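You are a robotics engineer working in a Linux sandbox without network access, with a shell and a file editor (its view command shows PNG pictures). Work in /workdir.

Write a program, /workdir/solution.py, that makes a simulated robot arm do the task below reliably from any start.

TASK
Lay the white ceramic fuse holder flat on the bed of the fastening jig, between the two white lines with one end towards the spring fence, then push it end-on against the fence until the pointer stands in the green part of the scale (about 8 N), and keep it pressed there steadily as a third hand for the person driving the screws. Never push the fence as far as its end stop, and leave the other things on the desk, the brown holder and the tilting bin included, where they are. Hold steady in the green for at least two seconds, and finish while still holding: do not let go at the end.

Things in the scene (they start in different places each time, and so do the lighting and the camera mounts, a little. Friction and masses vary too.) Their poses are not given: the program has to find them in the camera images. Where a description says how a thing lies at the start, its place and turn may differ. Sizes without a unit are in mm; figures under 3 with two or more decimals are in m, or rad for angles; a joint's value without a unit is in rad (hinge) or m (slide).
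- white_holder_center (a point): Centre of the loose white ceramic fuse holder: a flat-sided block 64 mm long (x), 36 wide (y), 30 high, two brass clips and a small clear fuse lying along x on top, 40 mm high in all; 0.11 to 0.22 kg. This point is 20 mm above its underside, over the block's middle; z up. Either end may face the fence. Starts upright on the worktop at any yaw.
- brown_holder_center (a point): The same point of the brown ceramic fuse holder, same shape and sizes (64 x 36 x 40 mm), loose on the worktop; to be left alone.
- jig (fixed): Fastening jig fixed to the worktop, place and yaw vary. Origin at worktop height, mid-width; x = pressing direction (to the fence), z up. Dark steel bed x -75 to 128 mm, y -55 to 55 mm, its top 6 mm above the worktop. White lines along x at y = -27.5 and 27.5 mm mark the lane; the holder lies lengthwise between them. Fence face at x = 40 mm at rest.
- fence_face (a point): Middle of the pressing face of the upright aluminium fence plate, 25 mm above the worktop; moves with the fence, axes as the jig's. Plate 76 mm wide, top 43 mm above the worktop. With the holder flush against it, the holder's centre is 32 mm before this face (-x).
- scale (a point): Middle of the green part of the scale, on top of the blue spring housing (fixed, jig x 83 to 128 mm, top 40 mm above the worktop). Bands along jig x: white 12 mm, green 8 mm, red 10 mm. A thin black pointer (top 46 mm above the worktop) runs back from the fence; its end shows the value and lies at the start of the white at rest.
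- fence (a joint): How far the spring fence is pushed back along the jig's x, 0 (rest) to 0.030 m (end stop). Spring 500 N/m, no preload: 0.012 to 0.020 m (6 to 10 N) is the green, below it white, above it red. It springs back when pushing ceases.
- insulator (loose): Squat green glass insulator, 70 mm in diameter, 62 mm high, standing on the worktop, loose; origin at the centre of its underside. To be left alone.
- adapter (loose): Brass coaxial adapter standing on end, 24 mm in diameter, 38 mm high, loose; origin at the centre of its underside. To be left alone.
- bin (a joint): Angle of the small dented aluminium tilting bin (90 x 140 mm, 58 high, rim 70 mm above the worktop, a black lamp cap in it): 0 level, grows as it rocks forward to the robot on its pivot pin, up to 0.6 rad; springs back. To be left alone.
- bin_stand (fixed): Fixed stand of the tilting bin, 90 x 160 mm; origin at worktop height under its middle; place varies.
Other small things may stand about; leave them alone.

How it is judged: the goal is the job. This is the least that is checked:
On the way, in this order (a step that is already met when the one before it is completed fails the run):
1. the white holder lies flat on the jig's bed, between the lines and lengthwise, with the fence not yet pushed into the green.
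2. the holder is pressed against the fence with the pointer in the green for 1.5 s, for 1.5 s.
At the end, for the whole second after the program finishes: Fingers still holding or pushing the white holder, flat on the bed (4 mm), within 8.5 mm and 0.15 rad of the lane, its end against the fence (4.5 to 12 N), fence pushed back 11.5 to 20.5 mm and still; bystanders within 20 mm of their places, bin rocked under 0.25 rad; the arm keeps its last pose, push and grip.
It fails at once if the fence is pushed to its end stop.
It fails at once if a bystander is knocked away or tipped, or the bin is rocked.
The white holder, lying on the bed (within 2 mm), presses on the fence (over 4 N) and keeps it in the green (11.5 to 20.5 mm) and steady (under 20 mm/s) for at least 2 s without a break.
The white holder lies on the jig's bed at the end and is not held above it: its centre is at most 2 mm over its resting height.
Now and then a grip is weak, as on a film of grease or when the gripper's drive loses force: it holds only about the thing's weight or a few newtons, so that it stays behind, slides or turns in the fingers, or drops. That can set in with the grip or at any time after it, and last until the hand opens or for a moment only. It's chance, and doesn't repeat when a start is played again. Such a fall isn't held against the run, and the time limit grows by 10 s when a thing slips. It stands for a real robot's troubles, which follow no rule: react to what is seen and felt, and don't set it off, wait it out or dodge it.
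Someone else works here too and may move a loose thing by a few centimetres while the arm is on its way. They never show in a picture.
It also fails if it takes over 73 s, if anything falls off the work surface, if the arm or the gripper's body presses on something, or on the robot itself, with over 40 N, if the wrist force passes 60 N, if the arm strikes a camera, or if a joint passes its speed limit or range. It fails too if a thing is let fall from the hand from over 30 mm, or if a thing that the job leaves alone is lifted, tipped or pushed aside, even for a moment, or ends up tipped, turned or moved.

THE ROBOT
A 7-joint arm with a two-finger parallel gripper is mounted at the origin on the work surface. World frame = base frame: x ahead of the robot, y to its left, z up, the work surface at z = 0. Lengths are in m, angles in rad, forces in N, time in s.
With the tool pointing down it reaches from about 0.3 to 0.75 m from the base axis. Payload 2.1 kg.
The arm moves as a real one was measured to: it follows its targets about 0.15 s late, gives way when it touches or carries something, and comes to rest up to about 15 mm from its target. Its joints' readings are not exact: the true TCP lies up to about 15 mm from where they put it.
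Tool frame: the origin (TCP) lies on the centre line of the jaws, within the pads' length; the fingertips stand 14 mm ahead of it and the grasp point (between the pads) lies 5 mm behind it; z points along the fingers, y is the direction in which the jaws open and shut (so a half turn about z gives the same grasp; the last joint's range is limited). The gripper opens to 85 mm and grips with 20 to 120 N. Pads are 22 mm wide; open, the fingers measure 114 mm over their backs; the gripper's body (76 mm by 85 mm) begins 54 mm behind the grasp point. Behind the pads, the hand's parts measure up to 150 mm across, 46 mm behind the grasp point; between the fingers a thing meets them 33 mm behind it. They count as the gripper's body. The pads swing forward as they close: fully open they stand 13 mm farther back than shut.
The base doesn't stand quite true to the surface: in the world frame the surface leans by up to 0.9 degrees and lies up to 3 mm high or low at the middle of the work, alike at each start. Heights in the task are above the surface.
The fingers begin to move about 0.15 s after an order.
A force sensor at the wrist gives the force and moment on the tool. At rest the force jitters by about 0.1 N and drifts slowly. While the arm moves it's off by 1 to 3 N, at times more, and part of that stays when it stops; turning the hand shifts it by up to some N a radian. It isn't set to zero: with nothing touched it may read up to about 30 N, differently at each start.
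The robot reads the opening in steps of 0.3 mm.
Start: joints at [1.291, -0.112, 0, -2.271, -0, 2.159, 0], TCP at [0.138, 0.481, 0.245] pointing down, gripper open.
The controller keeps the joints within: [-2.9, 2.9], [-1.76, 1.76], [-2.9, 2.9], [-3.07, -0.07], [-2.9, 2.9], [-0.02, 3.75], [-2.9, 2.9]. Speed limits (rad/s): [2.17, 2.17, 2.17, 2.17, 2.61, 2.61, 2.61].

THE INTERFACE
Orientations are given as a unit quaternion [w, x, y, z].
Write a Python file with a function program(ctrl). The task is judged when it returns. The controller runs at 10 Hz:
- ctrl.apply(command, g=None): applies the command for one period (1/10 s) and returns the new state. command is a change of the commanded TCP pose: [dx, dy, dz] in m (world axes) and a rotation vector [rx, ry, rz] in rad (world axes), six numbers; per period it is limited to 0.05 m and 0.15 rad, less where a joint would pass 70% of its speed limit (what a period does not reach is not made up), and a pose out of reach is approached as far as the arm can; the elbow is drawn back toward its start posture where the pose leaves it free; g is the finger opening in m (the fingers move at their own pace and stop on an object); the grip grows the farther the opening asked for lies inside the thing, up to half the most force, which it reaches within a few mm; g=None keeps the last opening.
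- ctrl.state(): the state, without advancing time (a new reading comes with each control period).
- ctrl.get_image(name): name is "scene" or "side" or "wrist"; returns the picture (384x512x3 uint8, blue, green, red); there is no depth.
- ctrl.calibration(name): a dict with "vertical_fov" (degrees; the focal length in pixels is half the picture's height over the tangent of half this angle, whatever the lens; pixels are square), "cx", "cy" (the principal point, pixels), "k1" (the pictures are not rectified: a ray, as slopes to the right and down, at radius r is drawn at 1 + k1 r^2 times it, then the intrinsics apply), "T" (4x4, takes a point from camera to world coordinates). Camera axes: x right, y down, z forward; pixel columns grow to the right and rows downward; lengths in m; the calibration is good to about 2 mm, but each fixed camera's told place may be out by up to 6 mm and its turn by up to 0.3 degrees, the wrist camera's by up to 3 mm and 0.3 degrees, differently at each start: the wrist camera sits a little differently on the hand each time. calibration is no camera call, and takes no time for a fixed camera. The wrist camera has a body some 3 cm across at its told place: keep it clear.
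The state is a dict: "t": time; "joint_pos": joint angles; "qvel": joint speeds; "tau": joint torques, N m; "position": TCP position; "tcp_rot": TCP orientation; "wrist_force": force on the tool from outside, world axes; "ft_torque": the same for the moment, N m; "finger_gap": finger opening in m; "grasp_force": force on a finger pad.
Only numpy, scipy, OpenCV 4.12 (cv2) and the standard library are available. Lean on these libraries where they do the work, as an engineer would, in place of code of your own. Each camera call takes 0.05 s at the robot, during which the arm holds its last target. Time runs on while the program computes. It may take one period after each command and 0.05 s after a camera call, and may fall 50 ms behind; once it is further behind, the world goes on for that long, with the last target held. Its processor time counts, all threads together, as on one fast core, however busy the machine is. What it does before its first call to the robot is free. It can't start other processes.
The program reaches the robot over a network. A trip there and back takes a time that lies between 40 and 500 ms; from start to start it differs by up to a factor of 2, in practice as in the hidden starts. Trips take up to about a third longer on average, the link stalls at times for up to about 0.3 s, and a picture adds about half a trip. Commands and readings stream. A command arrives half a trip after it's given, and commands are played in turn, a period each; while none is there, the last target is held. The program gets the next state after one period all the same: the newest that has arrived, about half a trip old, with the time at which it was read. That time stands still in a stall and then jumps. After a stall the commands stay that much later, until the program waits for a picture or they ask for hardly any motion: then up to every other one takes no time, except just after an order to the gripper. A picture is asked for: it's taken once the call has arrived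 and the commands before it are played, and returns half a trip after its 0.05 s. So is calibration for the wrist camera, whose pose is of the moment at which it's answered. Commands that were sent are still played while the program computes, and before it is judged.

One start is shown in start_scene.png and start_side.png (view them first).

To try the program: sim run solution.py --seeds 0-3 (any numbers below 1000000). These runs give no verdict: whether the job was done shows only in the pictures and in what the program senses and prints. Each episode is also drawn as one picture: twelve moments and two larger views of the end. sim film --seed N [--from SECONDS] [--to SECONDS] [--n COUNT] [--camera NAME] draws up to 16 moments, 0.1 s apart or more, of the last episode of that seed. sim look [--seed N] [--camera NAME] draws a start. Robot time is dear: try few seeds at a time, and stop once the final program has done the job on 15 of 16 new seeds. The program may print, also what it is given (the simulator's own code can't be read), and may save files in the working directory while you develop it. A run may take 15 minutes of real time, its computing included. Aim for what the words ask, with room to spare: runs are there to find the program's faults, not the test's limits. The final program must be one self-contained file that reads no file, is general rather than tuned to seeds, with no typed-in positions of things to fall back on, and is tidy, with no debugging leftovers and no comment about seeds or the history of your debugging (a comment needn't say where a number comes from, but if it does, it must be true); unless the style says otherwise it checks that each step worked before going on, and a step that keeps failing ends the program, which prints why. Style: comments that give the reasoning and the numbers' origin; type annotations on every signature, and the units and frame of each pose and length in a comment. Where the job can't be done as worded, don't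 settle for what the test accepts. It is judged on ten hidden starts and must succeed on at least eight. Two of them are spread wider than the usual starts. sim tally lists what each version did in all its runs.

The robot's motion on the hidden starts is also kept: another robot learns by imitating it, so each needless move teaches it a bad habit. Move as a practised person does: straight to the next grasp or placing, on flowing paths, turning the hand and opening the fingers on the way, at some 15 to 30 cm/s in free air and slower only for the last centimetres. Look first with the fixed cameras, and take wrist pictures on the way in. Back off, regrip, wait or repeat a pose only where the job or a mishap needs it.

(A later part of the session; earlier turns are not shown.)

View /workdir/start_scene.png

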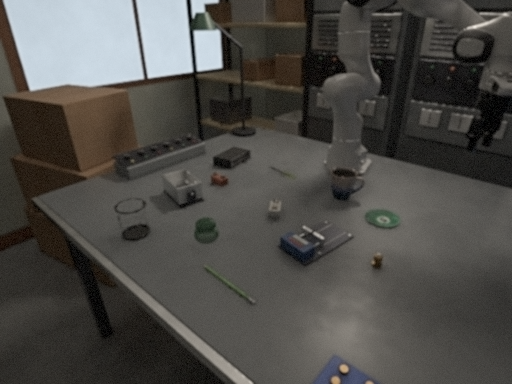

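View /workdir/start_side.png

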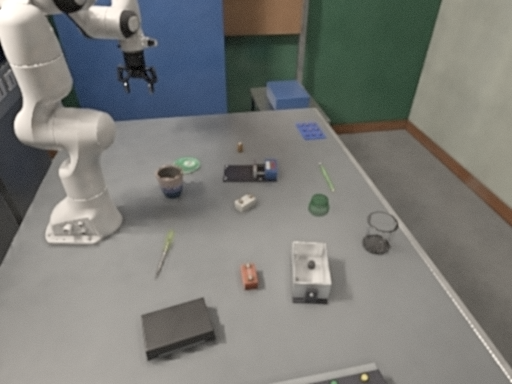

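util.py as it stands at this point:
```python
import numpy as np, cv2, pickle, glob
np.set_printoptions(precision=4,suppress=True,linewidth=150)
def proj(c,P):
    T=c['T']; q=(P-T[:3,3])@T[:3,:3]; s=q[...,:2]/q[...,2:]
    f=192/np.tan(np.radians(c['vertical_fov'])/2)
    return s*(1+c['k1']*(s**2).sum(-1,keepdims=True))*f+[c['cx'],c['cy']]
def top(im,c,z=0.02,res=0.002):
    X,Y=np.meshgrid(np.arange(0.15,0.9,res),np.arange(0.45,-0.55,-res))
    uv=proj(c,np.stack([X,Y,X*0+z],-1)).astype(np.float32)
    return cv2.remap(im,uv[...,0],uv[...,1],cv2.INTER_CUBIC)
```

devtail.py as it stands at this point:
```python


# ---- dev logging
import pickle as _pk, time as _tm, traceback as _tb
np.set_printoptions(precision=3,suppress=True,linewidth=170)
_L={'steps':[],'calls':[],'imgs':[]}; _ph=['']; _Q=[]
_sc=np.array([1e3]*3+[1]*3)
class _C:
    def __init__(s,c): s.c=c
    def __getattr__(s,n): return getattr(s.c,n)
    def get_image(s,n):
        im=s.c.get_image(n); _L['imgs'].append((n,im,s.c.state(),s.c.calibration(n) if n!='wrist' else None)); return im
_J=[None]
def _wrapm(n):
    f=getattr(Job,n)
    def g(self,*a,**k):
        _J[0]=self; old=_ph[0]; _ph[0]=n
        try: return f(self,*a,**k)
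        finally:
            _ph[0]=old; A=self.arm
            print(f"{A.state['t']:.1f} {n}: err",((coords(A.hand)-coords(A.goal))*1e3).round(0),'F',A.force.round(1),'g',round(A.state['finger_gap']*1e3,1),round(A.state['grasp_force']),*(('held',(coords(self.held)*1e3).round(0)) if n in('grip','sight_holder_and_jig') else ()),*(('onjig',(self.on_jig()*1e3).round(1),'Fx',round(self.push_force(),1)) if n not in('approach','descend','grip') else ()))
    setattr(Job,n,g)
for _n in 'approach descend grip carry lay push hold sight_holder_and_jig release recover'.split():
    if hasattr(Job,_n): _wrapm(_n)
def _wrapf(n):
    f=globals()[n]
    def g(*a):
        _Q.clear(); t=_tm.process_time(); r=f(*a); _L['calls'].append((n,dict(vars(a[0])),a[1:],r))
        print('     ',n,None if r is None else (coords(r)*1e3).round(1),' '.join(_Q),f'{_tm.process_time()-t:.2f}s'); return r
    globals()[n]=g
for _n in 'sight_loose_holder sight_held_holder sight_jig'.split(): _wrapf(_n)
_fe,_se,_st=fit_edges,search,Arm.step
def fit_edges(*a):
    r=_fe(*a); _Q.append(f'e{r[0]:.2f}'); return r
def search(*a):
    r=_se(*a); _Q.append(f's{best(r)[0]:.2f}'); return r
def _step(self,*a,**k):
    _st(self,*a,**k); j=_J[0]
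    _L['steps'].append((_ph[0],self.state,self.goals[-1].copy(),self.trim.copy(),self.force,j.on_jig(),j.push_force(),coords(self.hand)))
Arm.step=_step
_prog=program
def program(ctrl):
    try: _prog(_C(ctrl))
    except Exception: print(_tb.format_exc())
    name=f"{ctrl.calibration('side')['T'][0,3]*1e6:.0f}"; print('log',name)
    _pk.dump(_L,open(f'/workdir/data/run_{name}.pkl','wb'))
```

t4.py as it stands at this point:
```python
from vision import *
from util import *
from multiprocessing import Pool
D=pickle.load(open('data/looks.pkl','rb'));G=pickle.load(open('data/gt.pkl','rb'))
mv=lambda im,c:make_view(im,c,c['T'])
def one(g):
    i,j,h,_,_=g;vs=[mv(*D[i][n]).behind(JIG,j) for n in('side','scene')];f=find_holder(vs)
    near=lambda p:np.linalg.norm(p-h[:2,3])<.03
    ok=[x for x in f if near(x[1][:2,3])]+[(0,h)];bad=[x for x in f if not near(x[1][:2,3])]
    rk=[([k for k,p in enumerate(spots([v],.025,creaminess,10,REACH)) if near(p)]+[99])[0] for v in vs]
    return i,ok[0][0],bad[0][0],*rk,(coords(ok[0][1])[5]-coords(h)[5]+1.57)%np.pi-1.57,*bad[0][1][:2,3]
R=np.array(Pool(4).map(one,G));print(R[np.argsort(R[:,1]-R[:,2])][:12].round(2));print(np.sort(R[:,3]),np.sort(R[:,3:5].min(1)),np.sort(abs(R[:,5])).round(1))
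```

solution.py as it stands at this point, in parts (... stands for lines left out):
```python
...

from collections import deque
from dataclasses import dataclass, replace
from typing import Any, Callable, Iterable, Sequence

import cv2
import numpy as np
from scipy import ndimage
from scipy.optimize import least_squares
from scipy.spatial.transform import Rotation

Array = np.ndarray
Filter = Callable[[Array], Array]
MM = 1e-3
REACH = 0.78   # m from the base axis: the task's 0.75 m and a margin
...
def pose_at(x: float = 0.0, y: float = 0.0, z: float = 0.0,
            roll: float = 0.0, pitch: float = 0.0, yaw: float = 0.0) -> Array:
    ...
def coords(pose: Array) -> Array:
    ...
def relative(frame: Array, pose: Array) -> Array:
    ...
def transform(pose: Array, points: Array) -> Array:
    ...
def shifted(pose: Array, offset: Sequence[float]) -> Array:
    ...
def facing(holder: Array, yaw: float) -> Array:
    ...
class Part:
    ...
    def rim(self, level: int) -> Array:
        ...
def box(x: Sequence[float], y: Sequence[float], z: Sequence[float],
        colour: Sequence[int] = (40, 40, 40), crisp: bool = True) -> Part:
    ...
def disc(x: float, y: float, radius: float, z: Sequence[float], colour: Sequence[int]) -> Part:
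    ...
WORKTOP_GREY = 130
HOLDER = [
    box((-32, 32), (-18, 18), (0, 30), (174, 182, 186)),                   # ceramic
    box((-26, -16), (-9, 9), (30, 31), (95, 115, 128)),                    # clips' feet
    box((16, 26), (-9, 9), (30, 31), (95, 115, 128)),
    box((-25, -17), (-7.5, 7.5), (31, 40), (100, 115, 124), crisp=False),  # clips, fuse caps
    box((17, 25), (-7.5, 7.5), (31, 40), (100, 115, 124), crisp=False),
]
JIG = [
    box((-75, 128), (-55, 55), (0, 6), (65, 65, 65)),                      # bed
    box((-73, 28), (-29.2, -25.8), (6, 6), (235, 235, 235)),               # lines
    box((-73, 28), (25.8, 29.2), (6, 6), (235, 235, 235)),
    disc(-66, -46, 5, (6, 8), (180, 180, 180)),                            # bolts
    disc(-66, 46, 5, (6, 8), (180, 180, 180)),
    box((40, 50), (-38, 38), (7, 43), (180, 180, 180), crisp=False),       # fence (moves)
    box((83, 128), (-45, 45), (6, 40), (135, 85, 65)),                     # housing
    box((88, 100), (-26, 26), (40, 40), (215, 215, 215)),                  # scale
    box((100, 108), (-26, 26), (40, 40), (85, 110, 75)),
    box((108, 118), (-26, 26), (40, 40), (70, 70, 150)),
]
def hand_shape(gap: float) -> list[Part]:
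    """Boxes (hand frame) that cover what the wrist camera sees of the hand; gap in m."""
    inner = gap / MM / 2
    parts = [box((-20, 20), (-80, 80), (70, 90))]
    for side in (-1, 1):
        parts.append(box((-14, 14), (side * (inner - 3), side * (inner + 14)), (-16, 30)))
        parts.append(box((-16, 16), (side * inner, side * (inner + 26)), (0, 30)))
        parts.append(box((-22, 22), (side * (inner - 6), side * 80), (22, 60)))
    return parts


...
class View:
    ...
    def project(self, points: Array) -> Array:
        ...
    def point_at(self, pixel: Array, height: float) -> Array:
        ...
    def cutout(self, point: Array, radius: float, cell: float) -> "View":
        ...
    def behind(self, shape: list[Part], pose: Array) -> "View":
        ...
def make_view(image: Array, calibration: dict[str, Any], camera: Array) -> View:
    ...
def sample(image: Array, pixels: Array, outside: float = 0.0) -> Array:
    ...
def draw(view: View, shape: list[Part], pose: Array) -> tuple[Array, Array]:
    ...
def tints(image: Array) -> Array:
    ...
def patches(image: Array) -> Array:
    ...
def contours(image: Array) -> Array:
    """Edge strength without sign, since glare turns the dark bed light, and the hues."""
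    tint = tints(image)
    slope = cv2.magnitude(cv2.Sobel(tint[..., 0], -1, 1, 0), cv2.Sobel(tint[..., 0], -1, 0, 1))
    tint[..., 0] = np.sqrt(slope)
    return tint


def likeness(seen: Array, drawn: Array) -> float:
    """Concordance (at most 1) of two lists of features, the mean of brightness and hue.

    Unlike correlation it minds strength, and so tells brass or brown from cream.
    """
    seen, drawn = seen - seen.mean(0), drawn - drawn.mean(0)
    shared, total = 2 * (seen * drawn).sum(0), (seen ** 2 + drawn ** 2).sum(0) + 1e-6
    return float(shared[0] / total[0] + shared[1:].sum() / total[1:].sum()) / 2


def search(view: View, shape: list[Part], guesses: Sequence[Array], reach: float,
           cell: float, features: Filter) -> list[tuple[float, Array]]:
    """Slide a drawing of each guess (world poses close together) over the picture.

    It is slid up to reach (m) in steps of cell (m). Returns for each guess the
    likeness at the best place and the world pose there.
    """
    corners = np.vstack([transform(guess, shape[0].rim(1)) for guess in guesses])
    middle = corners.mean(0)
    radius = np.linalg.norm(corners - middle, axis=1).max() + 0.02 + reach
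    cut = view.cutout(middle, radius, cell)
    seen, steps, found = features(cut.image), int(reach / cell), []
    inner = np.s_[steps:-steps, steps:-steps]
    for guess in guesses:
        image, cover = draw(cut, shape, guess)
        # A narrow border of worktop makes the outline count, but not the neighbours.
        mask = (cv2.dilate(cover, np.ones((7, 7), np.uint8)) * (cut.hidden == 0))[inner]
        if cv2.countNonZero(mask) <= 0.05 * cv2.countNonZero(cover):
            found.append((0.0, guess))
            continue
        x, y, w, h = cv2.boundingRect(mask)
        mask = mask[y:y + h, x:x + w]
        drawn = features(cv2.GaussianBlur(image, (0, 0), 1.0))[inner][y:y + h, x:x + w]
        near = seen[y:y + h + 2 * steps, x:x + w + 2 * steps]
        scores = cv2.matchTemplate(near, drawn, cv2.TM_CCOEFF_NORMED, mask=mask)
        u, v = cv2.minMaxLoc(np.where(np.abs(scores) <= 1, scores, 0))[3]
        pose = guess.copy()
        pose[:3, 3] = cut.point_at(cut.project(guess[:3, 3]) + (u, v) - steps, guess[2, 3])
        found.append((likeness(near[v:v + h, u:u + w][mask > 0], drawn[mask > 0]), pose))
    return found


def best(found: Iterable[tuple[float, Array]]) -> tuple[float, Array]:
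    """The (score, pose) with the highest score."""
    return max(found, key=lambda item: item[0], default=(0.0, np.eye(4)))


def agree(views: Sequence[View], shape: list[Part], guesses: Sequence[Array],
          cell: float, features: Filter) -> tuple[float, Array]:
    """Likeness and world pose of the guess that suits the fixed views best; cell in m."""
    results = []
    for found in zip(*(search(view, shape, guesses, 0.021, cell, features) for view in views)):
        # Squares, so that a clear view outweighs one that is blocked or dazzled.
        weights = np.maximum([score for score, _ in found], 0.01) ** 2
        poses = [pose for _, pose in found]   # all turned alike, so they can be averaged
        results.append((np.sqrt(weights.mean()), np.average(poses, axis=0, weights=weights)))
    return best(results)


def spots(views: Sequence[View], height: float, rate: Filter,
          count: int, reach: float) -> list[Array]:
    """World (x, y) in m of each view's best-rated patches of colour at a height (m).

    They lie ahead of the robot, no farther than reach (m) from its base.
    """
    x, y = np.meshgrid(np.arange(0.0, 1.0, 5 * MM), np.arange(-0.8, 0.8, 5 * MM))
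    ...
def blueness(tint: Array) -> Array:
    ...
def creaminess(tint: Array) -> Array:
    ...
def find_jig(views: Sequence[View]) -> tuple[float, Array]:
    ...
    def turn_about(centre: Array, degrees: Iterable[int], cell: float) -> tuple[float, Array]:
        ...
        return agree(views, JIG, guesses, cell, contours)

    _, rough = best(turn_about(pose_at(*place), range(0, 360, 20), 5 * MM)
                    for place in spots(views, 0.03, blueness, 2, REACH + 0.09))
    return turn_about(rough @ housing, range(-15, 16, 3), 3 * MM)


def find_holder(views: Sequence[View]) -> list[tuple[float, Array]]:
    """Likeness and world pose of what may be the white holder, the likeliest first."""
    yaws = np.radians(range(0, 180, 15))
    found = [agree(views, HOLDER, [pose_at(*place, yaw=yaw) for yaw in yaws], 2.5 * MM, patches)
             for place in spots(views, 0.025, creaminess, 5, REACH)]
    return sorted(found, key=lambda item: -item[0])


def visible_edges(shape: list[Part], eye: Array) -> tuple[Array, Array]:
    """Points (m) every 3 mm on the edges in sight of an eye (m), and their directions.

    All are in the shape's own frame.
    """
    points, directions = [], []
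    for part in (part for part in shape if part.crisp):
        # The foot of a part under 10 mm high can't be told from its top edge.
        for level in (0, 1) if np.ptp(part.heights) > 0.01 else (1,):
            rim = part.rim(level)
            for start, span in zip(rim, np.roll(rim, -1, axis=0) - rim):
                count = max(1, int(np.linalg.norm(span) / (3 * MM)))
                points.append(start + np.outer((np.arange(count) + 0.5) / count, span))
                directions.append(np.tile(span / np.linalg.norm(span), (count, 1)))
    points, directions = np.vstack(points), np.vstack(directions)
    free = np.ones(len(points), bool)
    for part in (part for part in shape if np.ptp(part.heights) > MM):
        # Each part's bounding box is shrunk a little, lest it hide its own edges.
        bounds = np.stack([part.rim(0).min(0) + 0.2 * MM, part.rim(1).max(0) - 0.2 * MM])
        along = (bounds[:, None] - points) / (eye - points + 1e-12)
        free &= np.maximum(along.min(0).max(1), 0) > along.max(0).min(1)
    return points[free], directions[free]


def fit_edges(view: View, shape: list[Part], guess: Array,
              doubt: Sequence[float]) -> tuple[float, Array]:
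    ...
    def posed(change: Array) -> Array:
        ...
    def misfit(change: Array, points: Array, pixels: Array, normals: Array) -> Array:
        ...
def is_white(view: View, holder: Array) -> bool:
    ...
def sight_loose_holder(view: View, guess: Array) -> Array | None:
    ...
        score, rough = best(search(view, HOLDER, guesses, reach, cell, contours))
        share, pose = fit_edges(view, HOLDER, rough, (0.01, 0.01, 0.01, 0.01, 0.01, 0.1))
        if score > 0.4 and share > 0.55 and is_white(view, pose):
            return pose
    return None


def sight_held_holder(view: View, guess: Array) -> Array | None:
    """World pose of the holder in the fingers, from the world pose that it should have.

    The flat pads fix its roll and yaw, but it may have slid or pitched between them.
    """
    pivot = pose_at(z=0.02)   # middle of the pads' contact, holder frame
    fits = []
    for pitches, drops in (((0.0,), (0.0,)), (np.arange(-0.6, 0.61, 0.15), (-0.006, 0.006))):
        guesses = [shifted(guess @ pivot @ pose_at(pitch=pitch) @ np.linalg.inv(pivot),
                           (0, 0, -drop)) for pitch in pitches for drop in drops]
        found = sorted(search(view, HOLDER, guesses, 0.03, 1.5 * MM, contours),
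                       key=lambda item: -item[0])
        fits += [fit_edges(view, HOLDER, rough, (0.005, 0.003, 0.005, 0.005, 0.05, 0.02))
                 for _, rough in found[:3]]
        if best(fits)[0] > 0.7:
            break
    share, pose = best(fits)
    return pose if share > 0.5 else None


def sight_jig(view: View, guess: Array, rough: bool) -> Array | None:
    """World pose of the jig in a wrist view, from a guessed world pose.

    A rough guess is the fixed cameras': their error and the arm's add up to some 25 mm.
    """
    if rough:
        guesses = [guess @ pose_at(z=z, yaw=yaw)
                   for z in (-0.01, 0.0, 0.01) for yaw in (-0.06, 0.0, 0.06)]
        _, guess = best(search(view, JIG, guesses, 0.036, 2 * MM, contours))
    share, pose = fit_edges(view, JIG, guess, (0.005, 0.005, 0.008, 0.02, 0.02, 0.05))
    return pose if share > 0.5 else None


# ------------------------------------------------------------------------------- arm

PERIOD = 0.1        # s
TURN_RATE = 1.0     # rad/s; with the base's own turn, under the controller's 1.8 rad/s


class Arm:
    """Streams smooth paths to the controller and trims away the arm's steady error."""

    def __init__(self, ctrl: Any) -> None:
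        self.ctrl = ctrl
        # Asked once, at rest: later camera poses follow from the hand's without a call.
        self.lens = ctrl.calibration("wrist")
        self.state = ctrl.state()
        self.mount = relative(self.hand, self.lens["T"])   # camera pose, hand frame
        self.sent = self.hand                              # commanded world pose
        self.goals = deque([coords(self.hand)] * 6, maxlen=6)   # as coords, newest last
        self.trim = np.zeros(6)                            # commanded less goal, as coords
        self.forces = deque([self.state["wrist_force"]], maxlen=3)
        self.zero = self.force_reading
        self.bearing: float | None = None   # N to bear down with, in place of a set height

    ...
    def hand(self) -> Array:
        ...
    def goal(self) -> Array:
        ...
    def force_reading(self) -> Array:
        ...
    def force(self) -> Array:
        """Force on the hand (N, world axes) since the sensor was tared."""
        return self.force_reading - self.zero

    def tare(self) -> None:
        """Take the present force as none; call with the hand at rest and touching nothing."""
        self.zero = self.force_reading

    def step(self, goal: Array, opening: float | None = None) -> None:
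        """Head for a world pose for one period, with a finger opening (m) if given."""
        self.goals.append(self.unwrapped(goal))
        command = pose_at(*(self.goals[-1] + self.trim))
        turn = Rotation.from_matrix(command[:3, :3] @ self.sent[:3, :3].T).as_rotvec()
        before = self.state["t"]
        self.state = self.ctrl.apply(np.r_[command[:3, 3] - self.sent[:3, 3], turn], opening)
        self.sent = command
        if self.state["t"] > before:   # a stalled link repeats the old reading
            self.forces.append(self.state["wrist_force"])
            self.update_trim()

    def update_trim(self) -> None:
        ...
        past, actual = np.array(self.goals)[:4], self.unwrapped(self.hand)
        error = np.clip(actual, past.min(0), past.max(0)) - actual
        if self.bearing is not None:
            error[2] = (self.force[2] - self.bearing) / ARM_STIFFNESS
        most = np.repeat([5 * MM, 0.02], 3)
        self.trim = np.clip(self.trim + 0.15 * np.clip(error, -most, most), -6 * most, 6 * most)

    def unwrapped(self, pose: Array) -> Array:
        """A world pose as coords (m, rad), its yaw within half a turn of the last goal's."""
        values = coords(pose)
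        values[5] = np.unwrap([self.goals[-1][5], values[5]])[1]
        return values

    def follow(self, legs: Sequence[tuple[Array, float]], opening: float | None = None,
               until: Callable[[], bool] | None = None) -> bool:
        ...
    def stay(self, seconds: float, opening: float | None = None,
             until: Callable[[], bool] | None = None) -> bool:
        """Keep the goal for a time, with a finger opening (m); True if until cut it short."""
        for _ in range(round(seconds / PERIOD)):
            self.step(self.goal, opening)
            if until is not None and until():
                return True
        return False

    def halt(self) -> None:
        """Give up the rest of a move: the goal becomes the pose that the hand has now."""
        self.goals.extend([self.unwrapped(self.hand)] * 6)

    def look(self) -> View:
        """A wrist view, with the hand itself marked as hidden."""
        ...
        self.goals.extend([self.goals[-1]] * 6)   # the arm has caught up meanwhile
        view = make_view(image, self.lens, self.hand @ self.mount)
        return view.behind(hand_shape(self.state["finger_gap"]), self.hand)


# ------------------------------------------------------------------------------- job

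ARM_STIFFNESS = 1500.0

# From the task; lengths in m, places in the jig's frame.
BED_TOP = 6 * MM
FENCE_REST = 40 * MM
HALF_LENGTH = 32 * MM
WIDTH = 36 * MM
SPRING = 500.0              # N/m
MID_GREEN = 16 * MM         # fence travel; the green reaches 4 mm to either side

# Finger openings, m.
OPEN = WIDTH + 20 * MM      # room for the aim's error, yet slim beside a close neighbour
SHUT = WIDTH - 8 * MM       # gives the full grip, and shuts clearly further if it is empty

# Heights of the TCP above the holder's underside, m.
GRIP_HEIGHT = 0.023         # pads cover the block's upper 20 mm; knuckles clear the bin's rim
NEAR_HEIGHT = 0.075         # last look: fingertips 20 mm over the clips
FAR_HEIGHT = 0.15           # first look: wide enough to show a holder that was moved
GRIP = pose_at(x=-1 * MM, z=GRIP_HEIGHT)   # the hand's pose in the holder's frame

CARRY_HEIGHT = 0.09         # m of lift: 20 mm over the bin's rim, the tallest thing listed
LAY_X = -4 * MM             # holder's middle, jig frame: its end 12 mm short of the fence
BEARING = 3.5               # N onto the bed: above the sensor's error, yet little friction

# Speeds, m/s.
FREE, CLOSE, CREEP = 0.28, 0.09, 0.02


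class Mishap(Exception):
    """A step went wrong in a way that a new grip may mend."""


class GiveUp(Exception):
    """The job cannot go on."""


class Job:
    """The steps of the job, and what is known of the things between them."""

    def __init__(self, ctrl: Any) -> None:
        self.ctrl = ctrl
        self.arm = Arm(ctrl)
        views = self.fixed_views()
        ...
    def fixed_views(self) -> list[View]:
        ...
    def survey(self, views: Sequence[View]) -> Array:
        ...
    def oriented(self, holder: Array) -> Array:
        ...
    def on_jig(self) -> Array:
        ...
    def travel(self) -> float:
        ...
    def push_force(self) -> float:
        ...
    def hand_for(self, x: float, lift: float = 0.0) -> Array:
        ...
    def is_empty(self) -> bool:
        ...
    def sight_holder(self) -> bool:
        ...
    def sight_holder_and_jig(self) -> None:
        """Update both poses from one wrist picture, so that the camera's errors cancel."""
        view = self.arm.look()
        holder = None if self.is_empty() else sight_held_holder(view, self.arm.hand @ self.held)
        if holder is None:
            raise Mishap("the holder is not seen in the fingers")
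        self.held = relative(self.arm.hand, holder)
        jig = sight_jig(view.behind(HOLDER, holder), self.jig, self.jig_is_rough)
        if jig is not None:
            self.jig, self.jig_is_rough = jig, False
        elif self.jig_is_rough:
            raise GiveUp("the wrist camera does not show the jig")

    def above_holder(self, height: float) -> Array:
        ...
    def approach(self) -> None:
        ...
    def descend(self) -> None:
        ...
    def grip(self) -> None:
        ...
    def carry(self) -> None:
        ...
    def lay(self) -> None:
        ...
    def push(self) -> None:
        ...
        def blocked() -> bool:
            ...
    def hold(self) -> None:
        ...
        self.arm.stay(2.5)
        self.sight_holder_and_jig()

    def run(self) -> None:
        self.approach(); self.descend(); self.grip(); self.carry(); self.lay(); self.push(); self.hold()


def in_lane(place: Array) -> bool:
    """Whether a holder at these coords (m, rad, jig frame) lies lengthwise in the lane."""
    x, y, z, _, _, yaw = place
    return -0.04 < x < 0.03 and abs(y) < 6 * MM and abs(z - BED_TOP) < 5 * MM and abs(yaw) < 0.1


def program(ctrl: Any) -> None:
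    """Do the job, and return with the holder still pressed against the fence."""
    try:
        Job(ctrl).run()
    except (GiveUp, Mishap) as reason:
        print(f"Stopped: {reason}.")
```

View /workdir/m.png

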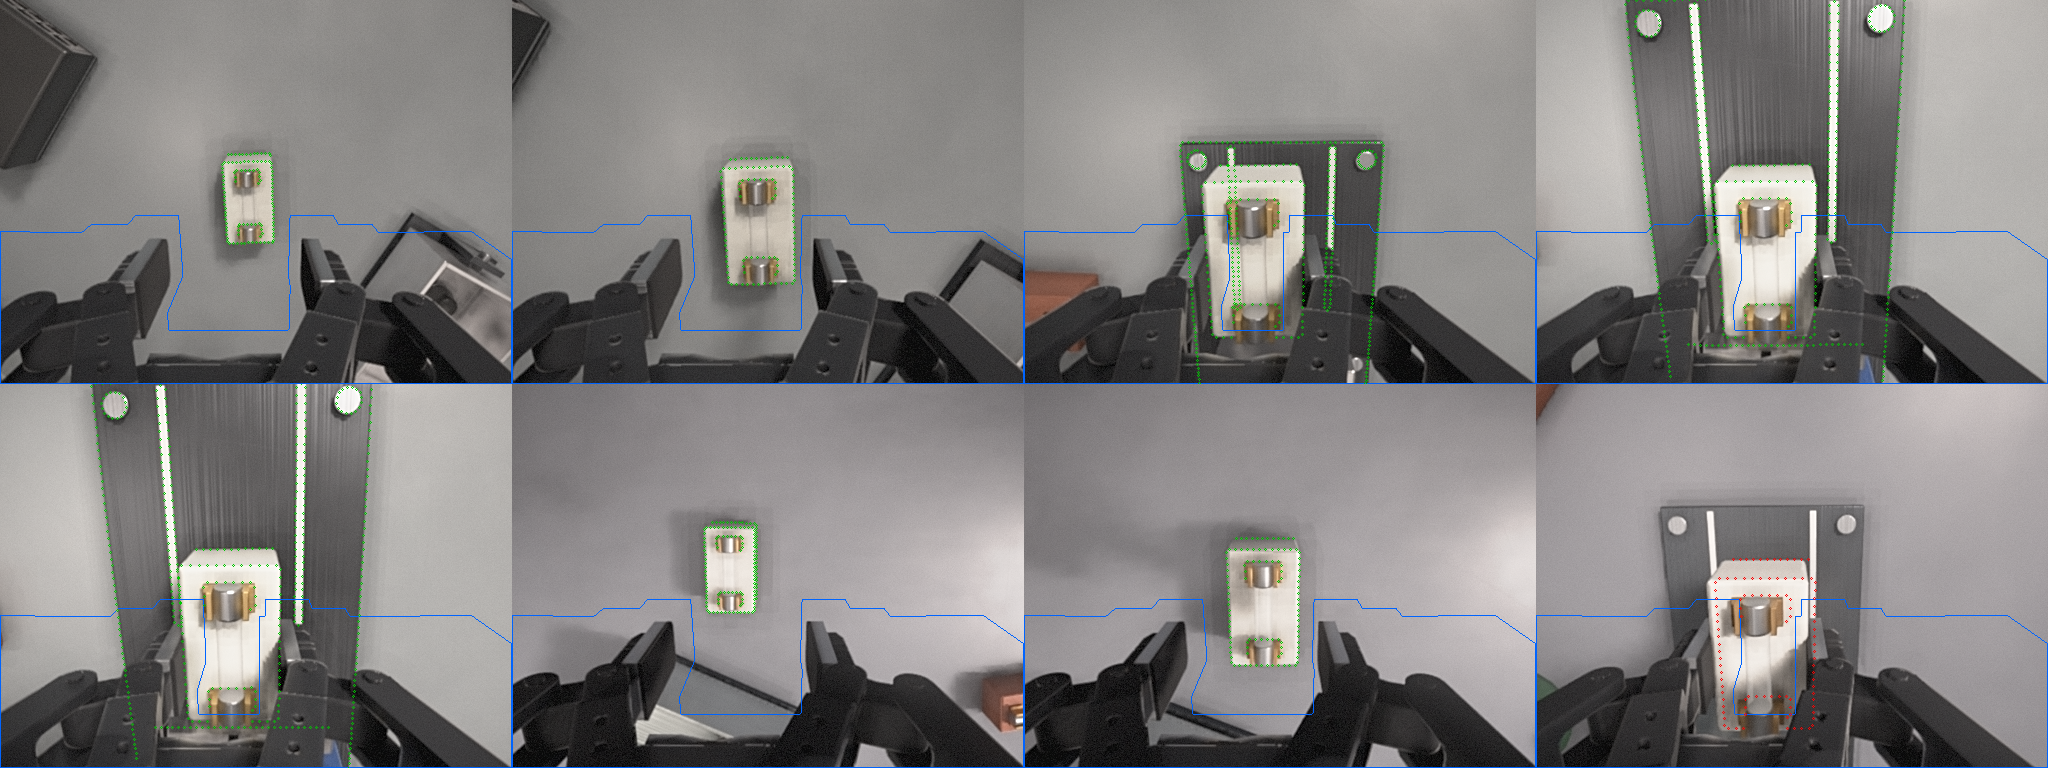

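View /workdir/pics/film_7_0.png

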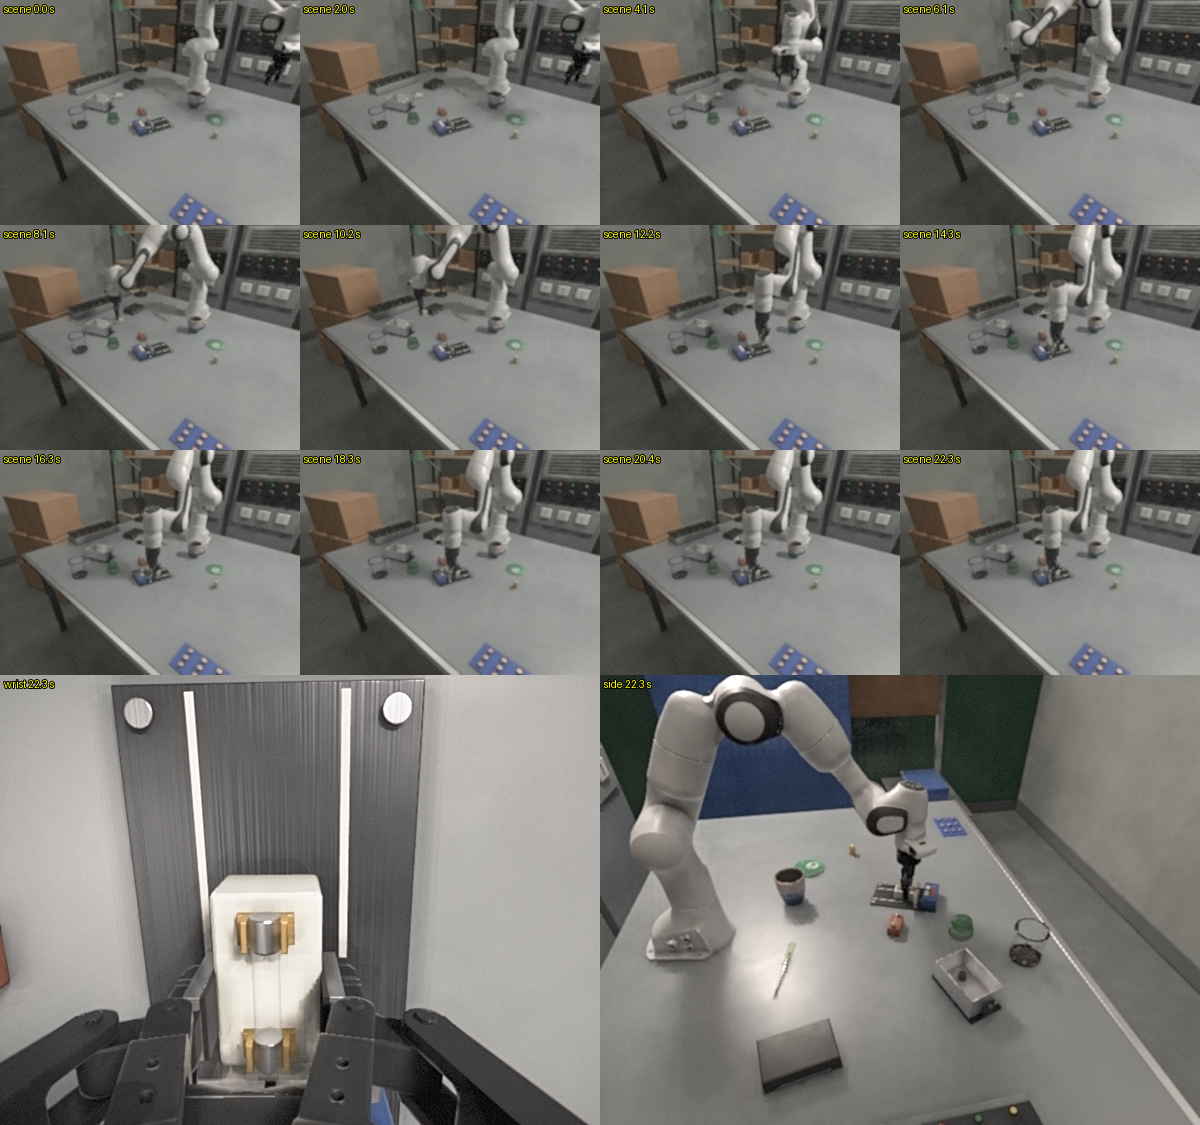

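```bash
cd /workdir; export OPENBLAS_NUM_THREADS=1; python3 - <<'E'
s=open('/workdir/solution.py').read()
def between(a,b,new):
    global s
    i=s.index(a); j=s.index(b,i) if b else len(s); s=s[:i]+new+s[j:]
def rep(a,b):
    global s
    assert a in s,a; s=s.replace(a,b)
between("    parts = [box((-20, 20)","    return parts",'''    parts = [box((-16, 16), (-80, 80), (70, 90))]                                   # palm
    for side in (-1, 1):
        parts += [box((-9, 9), (side * inner, side * (inner + 13)), (-13, 25)),     # pad
                  box((-9, 9), (side * inner, side * 80), (22, 45)),                # links
                  box((-16, 16), (side * (inner - 7), side * 80), (45, 70))]
''')
rep("from scipy import ndimage","from scipy import fft, ndimage")
between("def likeness","def best",'''def search(view: View, shape: list[Part], guesses: Sequence[Array], reach: float,
           cell: float, features: Filter) -> list[tuple[float, Array]]:
    """Slide a drawing of each guess (world poses close together) over the picture.

    It is slid up to reach (m) in steps of cell (m). Returns for each guess the best
    likeness and the world pose that has it. Likeness (at most 1) is the concordance of
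    the features, the mean of brightness and hue. Unlike cv2.matchTemplate's correlation
    it minds strength, which tells brass or brown from cream, and skips hidden pixels.
    """
    corners = np.vstack([transform(guess, shape[0].rim(1)) for guess in guesses])
    middle = corners.mean(0)
    cut = view.cutout(middle, np.linalg.norm(corners - middle, axis=1).max() + 0.02 + reach, cell)
    size = (fft.next_fast_len(len(cut.image), real=True),) * 2
    shifts = np.arange(-int(reach / cell), int(reach / cell) + 1)

    def spectra(image: Array, mask: Array) -> tuple[Array, Array, Array]:
        """Spectra of a mask, of the features within it and of their squares."""
        values = np.moveaxis(features(image), -1, 0) * mask
        spectrum = fft.rfft2(np.concatenate([mask[None], values, values ** 2]), size)
        return spectrum[:1], spectrum[1:4], spectrum[4:]

    def slide(product: Array) -> Array:
        """The sums at every shift that a product of two spectra stands for."""
        return fft.irfft2(product, size)[:, shifts[:, None], shifts]

    def pooled(values: Array) -> Array:
        """Brightness, and the two hues taken together."""
        return np.stack([values[0], values[1] + values[2]])

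    free, seen, seen_squared = spectra(cut.image, cut.hidden == 0)
    found = []
    for guess in guesses:
        image, cover = draw(cut, shape, guess)
        # A narrow border of worktop makes the outline count, but not the neighbours.
        inside = cv2.dilate(cover, np.ones((7, 7), np.uint8)) > 0
        mask, drawn, drawn_squared = map(
            np.conj, spectra(cv2.GaussianBlur(image, (0, 0), 1.0), inside))
        count = np.maximum(slide(free * mask)[0], 1)
        sum_seen, sum_drawn = slide(seen * mask), slide(free * drawn)
        shared = slide(pooled(seen * drawn)) - pooled(sum_seen * sum_drawn) / count
        total = (slide(pooled(seen_squared * mask + free * drawn_squared))
                 - pooled(sum_seen ** 2 + sum_drawn ** 2) / count)
        # The added 1 keeps a scrap of a few pixels from matching by chance.
        _, score, _, peak = cv2.minMaxLoc((2 * shared / (total + 1)).mean(0))
        pose = guess.copy()
        pose[:3, 3] = cut.point_at(cut.project(guess[:3, 3]) + shifts[list(peak)], guess[2, 3])
        found.append((score, pose))
    return found


''')
rep('''        self.bearing: float | None = None   # N to bear down with, in place of a set height
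''','''        self.on_bed = False   # whether to bear down with BEARING in place of keeping a height
''')
rep("        self.zero = self.force_reading\n\n    def step","        self.zero = self.state[\"wrist_force\"]\n\n    def step")
between("    def step(self","    def unwrapped",'''    def send(self, command: Array, opening: float | None = None) -> bool:
        """Command a world pose and an opening (m) for a period; True if a new reading came."""
        turn = Rotation.from_matrix(command[:3, :3] @ self.sent[:3, :3].T).as_rotvec()
        before = self.state["t"]
        self.state = self.ctrl.apply(np.r_[command[:3, 3] - self.sent[:3, 3], turn], opening)
        self.sent = command
        fresh = self.state["t"] > before   # a stalled link repeats the old reading
        if fresh:
            self.forces.append(self.state["wrist_force"])
        return fresh

    def step(self, goal: Array, opening: float | None = None) -> None:
        """Head for a world pose for one period, with a finger opening (m) if given."""
        self.goals.append(self.unwrapped(goal))
        force = self.force
        if self.send(pose_at(*(self.goals[-1] + self.trim)), opening):
            self.update_trim(self.force - force)

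    def update_trim(self, force_change: Array) -> None:
        """Work against joint friction, and against the give under a load (N, world axes)."""
        # Readings trail the goals by about 3 periods, so only what lies outside the goals
        # of 2 to 5 periods ago is error. With that delay a gain of 0.15 barely overshoots.
        past, actual = np.array(self.goals)[:4], self.unwrapped(self.hand)
        error = np.clip(actual, past.min(0), past.max(0)) - actual
        # Errors at speed are mostly gone on arrival, so they count for little.
        speed = np.linalg.norm(past[-1, :3] - past[0, :3]) / (3 * PERIOD)
        gain = 0.15 / (1 + (speed / 0.12) ** 4)
        if self.on_bed:
            error[2] = (self.force[2] - BEARING) / STIFFNESS
            self.trim[:2] -= 0.7 * force_change[:2] / STIFFNESS   # under 1, lest it overshoot
        most = np.repeat([5 * MM, 0.02], 3)   # m, rad; bounds the wind-up if the hand is stuck
        self.trim = np.clip(self.trim + gain * np.clip(error, -most, most), -6 * most, 6 * most)

''')
rep('''    def halt(self)''','''    def freeze(self, seconds: float, until: Callable[[], bool]) -> bool:
        """Keep the command itself, untrimmed, for a time; True if until cut it short."""
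        end = self.state["t"] + seconds
        while self.state["t"] < end:
            if self.send(self.sent) and until():
                return True
        return False

    def halt(self)''')
rep('''under the controller's 1.8 rad/s
''','''under the controller's 1.8 rad/s
STIFFNESS = 1000.0  # N/m; the arm was measured to give about 1 mm a newton when it pushes
BEARING = 3.5       # N onto the bed: above the sensor's error, yet with little friction
''')
rep("ARM_STIFFNESS = 1500.0\n\n","")
rep("BEARING = 3.5               # N onto the bed: above the sensor's error, yet little friction\n","HOVER = 0.052               # m over the bed for the look at it: 12 mm over the pointer\n")
rep("WIDTH + 20 * MM","WIDTH + 18 * MM")
rep("FREE, CLOSE, CREEP = 0.28, 0.09, 0.02\n","""FREE, BRISK, CLOSE, CREEP = 0.28, 0.18, 0.09, 0.02

HOLD_TIME = 3.0             # s: the 2 s asked for, with room to spare
ATTEMPTS = 4                # grips; about as many as fit in the time allowed
""")
rep("guesses, 0.036, 2 * MM","guesses, 0.044, 2 * MM")
between("class Job:",None,'''def in_lane(place: Array) -> bool:
    """Whether a holder at these coords (m, rad, jig frame) lies flat and along the lane."""
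    x, y, z = place[:3]
    # Between the lines there are 8 mm of room to either side of the holder.
    return bool(-0.04 < x < 0.035 and abs(y) < 6 * MM and abs(z - BED_TOP) < 6 * MM
                and np.abs(place[3:]).max() < 0.1)


class Job:
    """The steps of the job, and what is known of the things between them."""

    def __init__(self, ctrl: Any) -> None:
        self.ctrl = ctrl
        self.arm = Arm(ctrl)
        views = self.fixed_views()
        score, self.jig = find_jig(views)       # world pose
        if score < LIKE_ENOUGH:
            raise GiveUp("the fixed cameras do not show the jig")
        self.jig_is_rough = True                # until the wrist camera has seen it
        self.holder = self.survey(views)        # world pose when last seen loose
        self.held = np.linalg.inv(GRIP)         # the holder's pose in the hand's frame
        self.in_air = False                     # whether the holder has been lifted

    # What is seen and felt.

    def fixed_views(self) -> list[View]:
        """New pictures from both fixed cameras."""
        lenses = {name: self.ctrl.calibration(name) for name in ("side", "scene")}
        return [make_view(self.ctrl.get_image(name), lens, lens["T"])
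                for name, lens in lenses.items()]

    def survey(self, views: Sequence[View]) -> Array:
        """World pose of the white holder by the fixed cameras."""
        uprights = [part for part in JIG if part.heights[1] > 0.02]   # fence and housing
        score, holder = find_holder([view.behind(uprights, self.jig) for view in views])
        if score < LIKE_ENOUGH:
            raise GiveUp("the fixed cameras do not show the white holder standing upright")
        return self.oriented(holder)

    def oriented(self, holder: Array) -> Array:
        """The holder's world pose with that end ahead which is to face the fence.

        Heading halfway between the jig's yaw and straight out from the base keeps both
        the turn in the air and the last joint's angle small.
        """
        x, y = holder[:2, 3] / np.linalg.norm(holder[:2, 3]) + self.jig[:2, 0]
        return facing(holder, np.arctan2(y, x))

    def sight_holder(self) -> bool:
        """Update the loose holder's pose from a wrist picture; False if it is not seen."""
        holder = sight_loose_holder(self.arm.look(), self.holder)
        if holder is None:
            return False
        # Keep the end that was chosen, unless the last joint would turn beyond 2.5 rad.
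        outward = holder[:2, 0] @ holder[:2, 3] / np.linalg.norm(holder[:2, 3])
        self.holder = holder if outward > np.cos(2.5) else self.oriented(holder)
        return True

    def sight_holder_and_jig(self) -> None:
        """Update both poses from one wrist picture, so that the camera's errors cancel."""
        view = self.arm.look()
        holder = None if self.is_empty() else sight_held_holder(view, self.arm.hand @ self.held)
        if holder is not None:
            self.held = relative(self.arm.hand, holder)
        view = view.behind(HOLDER, self.arm.hand @ self.held)
        jig = sight_jig(view, self.jig, self.jig_is_rough)
        if jig is not None:   # the jig is fixed, so an earlier sighting serves otherwise
            self.jig, self.jig_is_rough = jig, False
        if holder is None:
            raise Mishap("the holder is not seen in the fingers")

    def on_jig(self) -> Array:
        """The gripped holder's place and turn in the jig's frame, as coords (m, rad)."""
        return coords(relative(self.jig, self.arm.hand @ self.held))

    def travel(self) -> float:
        """How far (m) the gripped holder's end stands beyond the fence's rest position."""
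        return self.on_jig()[0] + HALF_LENGTH - FENCE_REST

    def push_force(self) -> float:
        """Force (N) with which the hand pushes along the lane."""
        return float(-self.arm.force @ self.jig[:3, 0])

    def is_empty(self) -> bool:
        """Whether the fingers have shut further than the holder would let them."""
        return self.arm.state["finger_gap"] < WIDTH - 4 * MM

    def has_slid(self) -> bool:
        """Whether the holder was last seen too far out of the grip to be pushed in it."""
        x, _, z, _, pitch, _ = coords(self.held @ GRIP)
        return max(abs(x), abs(z)) > 8 * MM or abs(pitch) > 0.08

    def miss(self) -> float:
        """How far (m) the hand's goal lies to the side of the loose holder's grip."""
        return float(np.linalg.norm((self.holder @ GRIP - self.arm.goal)[:2, 3]))

    # Where the hand has to be.

    def above_holder(self, height: float) -> Array:
        """World pose of the hand, ready to grip, at a height (m) over the holder's underside."""
        return shifted(self.holder @ GRIP, (0, 0, height - GRIP_HEIGHT))

    def hand_for(self, x: float, lift: float = 0.0) -> Array:
        """World pose of the hand with the holder's middle at jig x, lift over the bed (m)."""
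        # The hand does not tilt after a holder that has turned: that one is gripped anew.
        held = pose_at(*self.held[:3, 3]) if self.has_slid() else self.held
        return self.jig @ pose_at(x=x, z=BED_TOP + lift) @ np.linalg.inv(held)

    def hand_at_travel(self, travel: float) -> Array:
        """World pose of the hand that slides the holder to a fence travel (m)."""
        pose = self.hand_for(FENCE_REST + travel - HALF_LENGTH)
        pose[2, 3] = self.arm.goal[2, 3]   # the height is left to the bearing force
        return pose

    # The steps.

    def approach(self) -> None:
        """Swing to above the holder, turning and setting the fingers on the way."""
        start, end = self.arm.goals[-1], self.arm.unwrapped(self.above_holder(FAR_HEIGHT))
        # Turn the way that keeps the hand's yaw within half a turn of straight outward,
        # as the last joint's range demands.
        end[5] = np.unwrap([np.arctan2(end[1], end[0]), end[5]])[1]
        # Bow the line outward where it would pass nearer than 0.38 m to the base.
        middle = (start[:2] + end[:2]) / 2
        bow = np.r_[middle * max(0.38 / np.linalg.norm(middle) - 1, 0), np.zeros(4)]
        self.arm.follow([(pose_at(*(start + u * (end - start) + 4 * u * (1 - u) * bow)), FREE)
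                         for u in np.linspace(0.125, 1, 8)], OPEN)
        if not self.sight_holder():
            raise Mishap("the wrist camera does not show the holder where it was")

    def descend(self) -> None:
        """Come down to just over the holder and look again; follow it if it was moved."""
        for _ in range(3):
            legs = [(self.above_holder(NEAR_HEIGHT), BRISK)]
            if self.miss() > 0.015:
                legs.insert(0, (self.above_holder(CLEAR_HEIGHT), BRISK))
            self.arm.follow(legs, OPEN)
            if not self.sight_holder():
                break
            if self.miss() < 0.015:
                return
        raise Mishap("the holder is no longer under the hand")

    def grip(self) -> None:
        """Put the open fingers round the holder and shut them."""
        arm, target = self.arm, self.holder @ GRIP
        arm.tare()
        # Sideways errors are taken out by 60 mm, before the fingertips reach the clips.
        height = min(relative(self.holder, arm.goal)[2, 3], 0.06)
        legs = [(self.above_holder(height), CLOSE), (target, CLOSE)]
        if arm.follow(legs, OPEN, until=lambda: np.linalg.norm(arm.force) > BUMP):
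            arm.halt()
            raise Mishap("the fingers met something on the way down")
        arm.stay(0.8, until=lambda: np.linalg.norm(relative(target, arm.hand)[:3, 3]) < 4 * MM
                 or np.linalg.norm(arm.force) > BUMP)
        if np.linalg.norm(arm.force) > BUMP:
            arm.halt()
            raise Mishap("the fingers stand on something")
        firm = arm.stay(1.2, SHUT, until=lambda: arm.state["grasp_force"] > 25)
        if not firm or abs(arm.state["finger_gap"] - WIDTH) > 4 * MM:
            raise Mishap("the fingers did not shut firmly on the holder's sides")
        # The pads centre and square the holder; the rest of its pose stays as it lay.
        x, _, z, _, pitch, _ = coords(relative(arm.hand, self.holder))
        self.held = pose_at(x=x, z=z, pitch=pitch)

    def carry(self) -> None:
        """Lift the holder over its neighbours, bring it above the lane and look at both."""
        arm = self.arm
        self.in_air = True
        legs = [(shifted(arm.goal, (0, 0, CARRY_HEIGHT)), BRISK),
                (self.hand_for(LAY_X, CARRY_HEIGHT - BED_TOP), FREE),
                (self.hand_for(LAY_X, HOVER), BRISK)]
        if arm.follow(legs, until=self.is_empty) or arm.stay(0.2, until=self.is_empty):
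            raise Mishap("the holder slipped out of the fingers")
        self.sight_holder_and_jig()
        if self.jig_is_rough:
            # Farther forward the holder hides less of the bed, and glare lies elsewhere.
            arm.follow([(self.hand_for(LAY_X + 0.025, HOVER + 0.01), CLOSE)])
            self.sight_holder_and_jig()
        if self.jig_is_rough:
            raise GiveUp("the wrist camera does not show the jig's bed")

    def lower(self, x: float) -> bool:
        """Lower the holder into the lane at jig x (m); True once it is felt to touch."""
        arm = self.arm
        arm.tare()
        # Get into line above the fence if it is near, else on the way down.
        in_line = HOVER if self.travel() > -6 * MM else 0.025
        legs = [(self.hand_for(x, in_line), CLOSE), (self.hand_for(x, 0.005), CLOSE),
                (self.hand_for(x, -0.018), CREEP)]

        def touches() -> bool:
            # While the arm brakes the sensor errs by up to 3 N; at a creep it does not.
            return arm.force[2] > (2.0 if self.on_jig()[2] < BED_TOP + 3 * MM else BUMP)

        arm.follow(legs, until=lambda: touches() or self.is_empty())
        self.in_air = False
        return touches() and not self.is_empty()

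    def lay(self) -> None:
        """Lay the holder in the lane, short of the fence."""
        if not self.lower(LAY_X) or not in_lane(self.on_jig()) or self.has_slid():
            self.arm.halt()
            raise Mishap("the holder did not come to lie in the lane in a good grip")

    def push(self) -> None:
        """Slide the holder along the lane until the fence should stand in mid-green."""
        arm = self.arm

        def amiss() -> bool:
            # Near the end stop's 15 N; or well short of the spring's force, or sunk into
            # the bed, both of which mean that the fingers slide along the holder.
            force = self.push_force()
            return (force > 13.5 or force < SPRING * self.travel() - 3.0
                    or self.on_jig()[2] < BED_TOP - 7 * MM or self.is_empty())

        if not arm.follow([(self.hand_at_travel(MID_GREEN), CREEP)], until=amiss):
            arm.stay(2.0, until=lambda: amiss() or abs(self.travel() - MID_GREEN) < MM)

    def hold(self) -> bool:
        """Keep still for HOLD_TIME; False if the force changes by 1 N (2 mm of travel)."""
        force = self.push_force()
        return not self.arm.freeze(HOLD_TIME, lambda: abs(self.push_force() - force) > 1.0)

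    def press(self) -> None:
        """Push into the green, check that by sight and by force, and hold it there."""
        self.arm.on_bed = True
        for _ in range(4):
            self.push()
            self.sight_holder_and_jig()
            if self.has_slid() or not in_lane(self.on_jig()):
                raise Mishap("the holder slid in the fingers as it was pushed")
            # Sensor error (some 2 N) and the bed's friction come on top of the spring's force.
            surplus = self.push_force() - SPRING * self.travel()
            if abs(self.travel() - MID_GREEN) < 2 * MM and -2.5 < surplus < 5.0 and self.hold():
                return
        raise Mishap("the fence does not stay in the green")

    def release(self) -> None:
        """Open the fingers, but only once the holder is supported and the spring slack."""
        arm = self.arm
        gripping = abs(arm.state["finger_gap"] - WIDTH) < 4 * MM
        if self.in_air or arm.on_bed or gripping:
            if gripping and self.in_air:
                self.lower(LAY_X - 0.015)   # its seat in the grip is unknown: more room
            elif gripping and arm.on_bed and self.travel() > 0:
                arm.follow([(self.hand_at_travel(-2 * MM), 2 * CREEP)])
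                arm.stay(1.0, until=lambda: self.push_force() < 1.5)
            # Whether it fell or was set down, it lies about under the hand.
            x, y, _, _, _, yaw = coords(arm.hand @ self.held)
            self.holder = pose_at(x, y, self.holder[2, 3], yaw=yaw)
        if gripping:
            arm.halt()
        self.in_air = arm.on_bed = False
        arm.stay(1.0, OPEN, until=lambda: arm.state["finger_gap"] > OPEN - 2 * MM)

    def recover(self) -> None:
        """Let go, find the holder again and get the open hand ready to grip it."""
        arm = self.arm
        self.release()
        seen = self.sight_holder()
        x, y, height, _, _, yaw = coords(relative(self.holder, arm.hand))
        if seen and abs(x) < HALF_LENGTH and abs(y) < 6 * MM and abs(yaw) < 0.15:
            return   # it is still between or right under the fingers
        if height < CLEAR_HEIGHT - 0.01:
            arm.follow([(shifted(arm.goal, (0, 0, CLEAR_HEIGHT - height)), BRISK)])
            seen = seen or self.sight_holder()
        if not seen:
            self.holder = self.survey(self.fixed_views())
            self.approach()
        self.descend()

    def reach_for_holder(self) -> None:
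        """Bring the hand over the holder, and learn on the way how the arm's readings err."""
        surveyed = self.holder
        self.approach()
        self.descend()
        # The arm errs much the same at the jig. More than its 15 mm and the fixed
        # cameras' 7 mm or so means that the holder was moved, and tells nothing.
        error = (self.holder - surveyed)[:3, 3]
        if np.linalg.norm(error[:2]) > 0.022:
            error[:2] = 0
        self.jig = shifted(self.jig, error)

    def run(self) -> None:
        """Do the steps in turn; after a mishap, go on from a new grip."""
        for attempt in range(ATTEMPTS):
            try:
                if attempt == 0:
                    self.reach_for_holder()
                else:
                    self.recover()
                self.grip()
                if self.jig_is_rough or not in_lane(self.on_jig()):
                    self.carry()
                    self.lay()
                self.press()
                print(f"Holding: fence at {self.travel() / MM:.1f} mm, "
                      f"pushing with {self.push_force():.1f} N.")
                return
            except Mishap as mishap:
                print(f"Attempt {attempt + 1}: {mishap}.")
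        raise GiveUp(f"{ATTEMPTS} attempts have failed")


def program(ctrl: Any) -> None:
    """Do the job, and return with the holder still pressed against the fence."""
    try:
        Job(ctrl).run()
    except GiveUp as reason:
        print(f"Stopped: {reason}.")
''')
rep("FAR_HEIGHT = 0.15 ","CLEAR_HEIGHT = 0.10         # for moving sideways: fingertips 15 mm over the bin's rim\nFAR_HEIGHT = 0.15 ")
rep("HOLD_TIME = 3.0 ","BUMP = 8.0                  # N that mean a contact even at speed (sensor error: 1 to 3 N)\nHOLD_TIME = 3.0 ")
between("def find_holder","def visible_edges",'''def find_holder(views: Sequence[View]) -> tuple[float, Array]:
    """Likeness and world pose of the white holder in the fixed views, tried at cream spots."""
    yaws = np.radians(range(0, 180, 15))
    return best(
        agree(views, HOLDER, [pose_at(*place, yaw=yaw) for yaw in yaws], 2.5 * MM, patches)
        for place in spots(views, 0.025, creaminess, 5, REACH))


''')
rep("def search(view","""# In sample pictures from the fixed cameras, jig and holder scored over 0.5 and other
# things up to about 0.4. The best always wins; this only tells whether there is any.
LIKE_ENOUGH = 0.42


def search(view""")
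open('/workdir/solution.py','w').write(s)
E
cat > replay.py <<'E'
import sys,time,solution as S
from solution import *
from util import *
Q=[];fe,se=S.fit_edges,S.search
def f(*a): r=fe(*a);Q.append(f'e{r[0]:.2f}');return r
def g(*a): r=se(*a);Q.append(f's{best(r)[0]:.2f}');return r
S.fit_edges,S.search=f,g
for fn in sorted(glob.glob('data/run_*')):
    L=pickle.load(open(fn,'rb'));print(fn)
    W=[x for x in L['imgs'] if x[0]=='wrist'];hp=None
    for n,v,a,r in L['calls']:
        v=View(**v);s=[x[2] for x in W if np.array_equal(x[1],v.image)][0]
        H=pose_at(*s['position']);H[:3,:3]=Rotation.from_quat(s['tcp_rot'],scalar_first=True).as_matrix();H=H@pose_at(roll=np.pi)
        v=replace(v,hidden=v.hidden*0).behind(hand_shape(s['finger_gap']),H)
        if n=='sight_jig': v=v.behind(HOLDER,hp)
        Q.clear();t=time.process_time();p=getattr(S,n)(v,*a)
        if n=='sight_held_holder': hp=a[0] if p is None else p
        print('  ',n,None if p is None else ((coords(p)-coords(a[0] if r is None else r))*1e3).round(1),*Q,round(time.process_time()-t,2))
E
python3 replay.py
cat > t4.py <<'E'
from solution import *
from util import *
import time
from multiprocessing import Pool
D=pickle.load(open('data/looks.pkl','rb'));G=pickle.load(open('data/gt.pkl','rb'))
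mv=lambda im,c:make_view(im,c,c['T'])
def one(g):
    i,j,h,_,_=g;vs=[mv(*D[i][n]) for n in('side','scene')];t=time.process_time();sj,j2=find_jig(vs)
    vs=[v.behind(JIG[5:],j2) for v in vs];yaws=np.radians(range(0,180,15))
    f=sorted([agree(vs,HOLDER,[pose_at(*p,yaw=y) for y in yaws],.0025,patches) for p in spots(vs,.025,creaminess,5,REACH)],key=lambda x:-x[0]);t=time.process_time()-t
    near=lambda p:np.linalg.norm(p-h[:2,3])<.03
    ok=[x for x in f if near(x[1][:2,3])]+[(0,h)];bad=[x for x in f if not near(x[1][:2,3])]
    rk=min(([k for k,p in enumerate(spots([v],.025,creaminess,10,REACH)) if near(p)]+[99])[0] for v in vs)
    return i,ok[0][0],bad[0][0],rk,abs((coords(ok[0][1])[5]-coords(h)[5]+1.57)%np.pi-1.57),sj,np.linalg.norm((j-j2)[:2,3])*1e3,abs(coords(relative(j,j2))[5]),t
R=np.array(Pool(4).map(one,G));print(R[np.argsort(R[:,1]-R[:,2])][:5].round(2));print(R.min(0),R.max(0))
E
python3 t4.py
```

```text
data/run_353878.pkl
   sight_loose_holder [0. 0. 0. 0. 0. 0.] s0.72 e0.74 0.03
   sight_loose_holder [0. 0. 0. 0. 0. 0.] s0.66 e0.85 0.02
   sight_held_holder [ 0.8 -2.5  2.  -1.2 -3.   0.7] s0.41 e0.90 0.02
data/run_354235.pkl
   sight_loose_holder [0. 0. 0. 0. 0. 0.] s0.63 e0.92 0.02
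   sight_loose_holder [ 0.   0.  -0.   0.1  0.   0.3] s0.63 e0.86 0.02
   sight_held_holder [-0.  -0.1 -0.2  0.4  1.6 -5.4] s0.46 e0.87 0.02
   sight_jig [-0.1  0.7 -0.6 -3.8  7.9  9.2] s0.36 e0.78 0.06
   sight_held_holder [-0.1 -0.1 -0.2  0.3  3.6 -4.5] s0.44 e0.84 0.02
   sight_jig [ 0.  -0.  -0.2 -0.7  3.7  0. ] e0.92 0.02
   sight_held_holder [-0.  -0.1 -0.4  0.3  3.1 -6. ] s0.45 e0.79 0.02
   sight_jig [-0.   0.  -0.1  0.4  2.9 -0.1] e0.91 0.02
[[24.    0.51  0.31  1.    0.    0.61  0.    0.    0.43]
 [37.    0.53  0.33  0.    0.    0.59  1.41  0.    0.46]
 [ 3.    0.57  0.34  0.    0.    0.54  0.    0.    0.43]
 [45.    0.6   0.35  0.    0.    0.72  0.    0.    0.43]
 [69.    0.65  0.4   0.    0.    0.71  0.    0.    0.42]]
[-1.      0.5057  0.2748  0.      0.      0.5222  0.0001  0.      0.3895] [69.      0.7916  0.4287  2.      0.2618  0.7171  3.1407  0.      0.4651]
```

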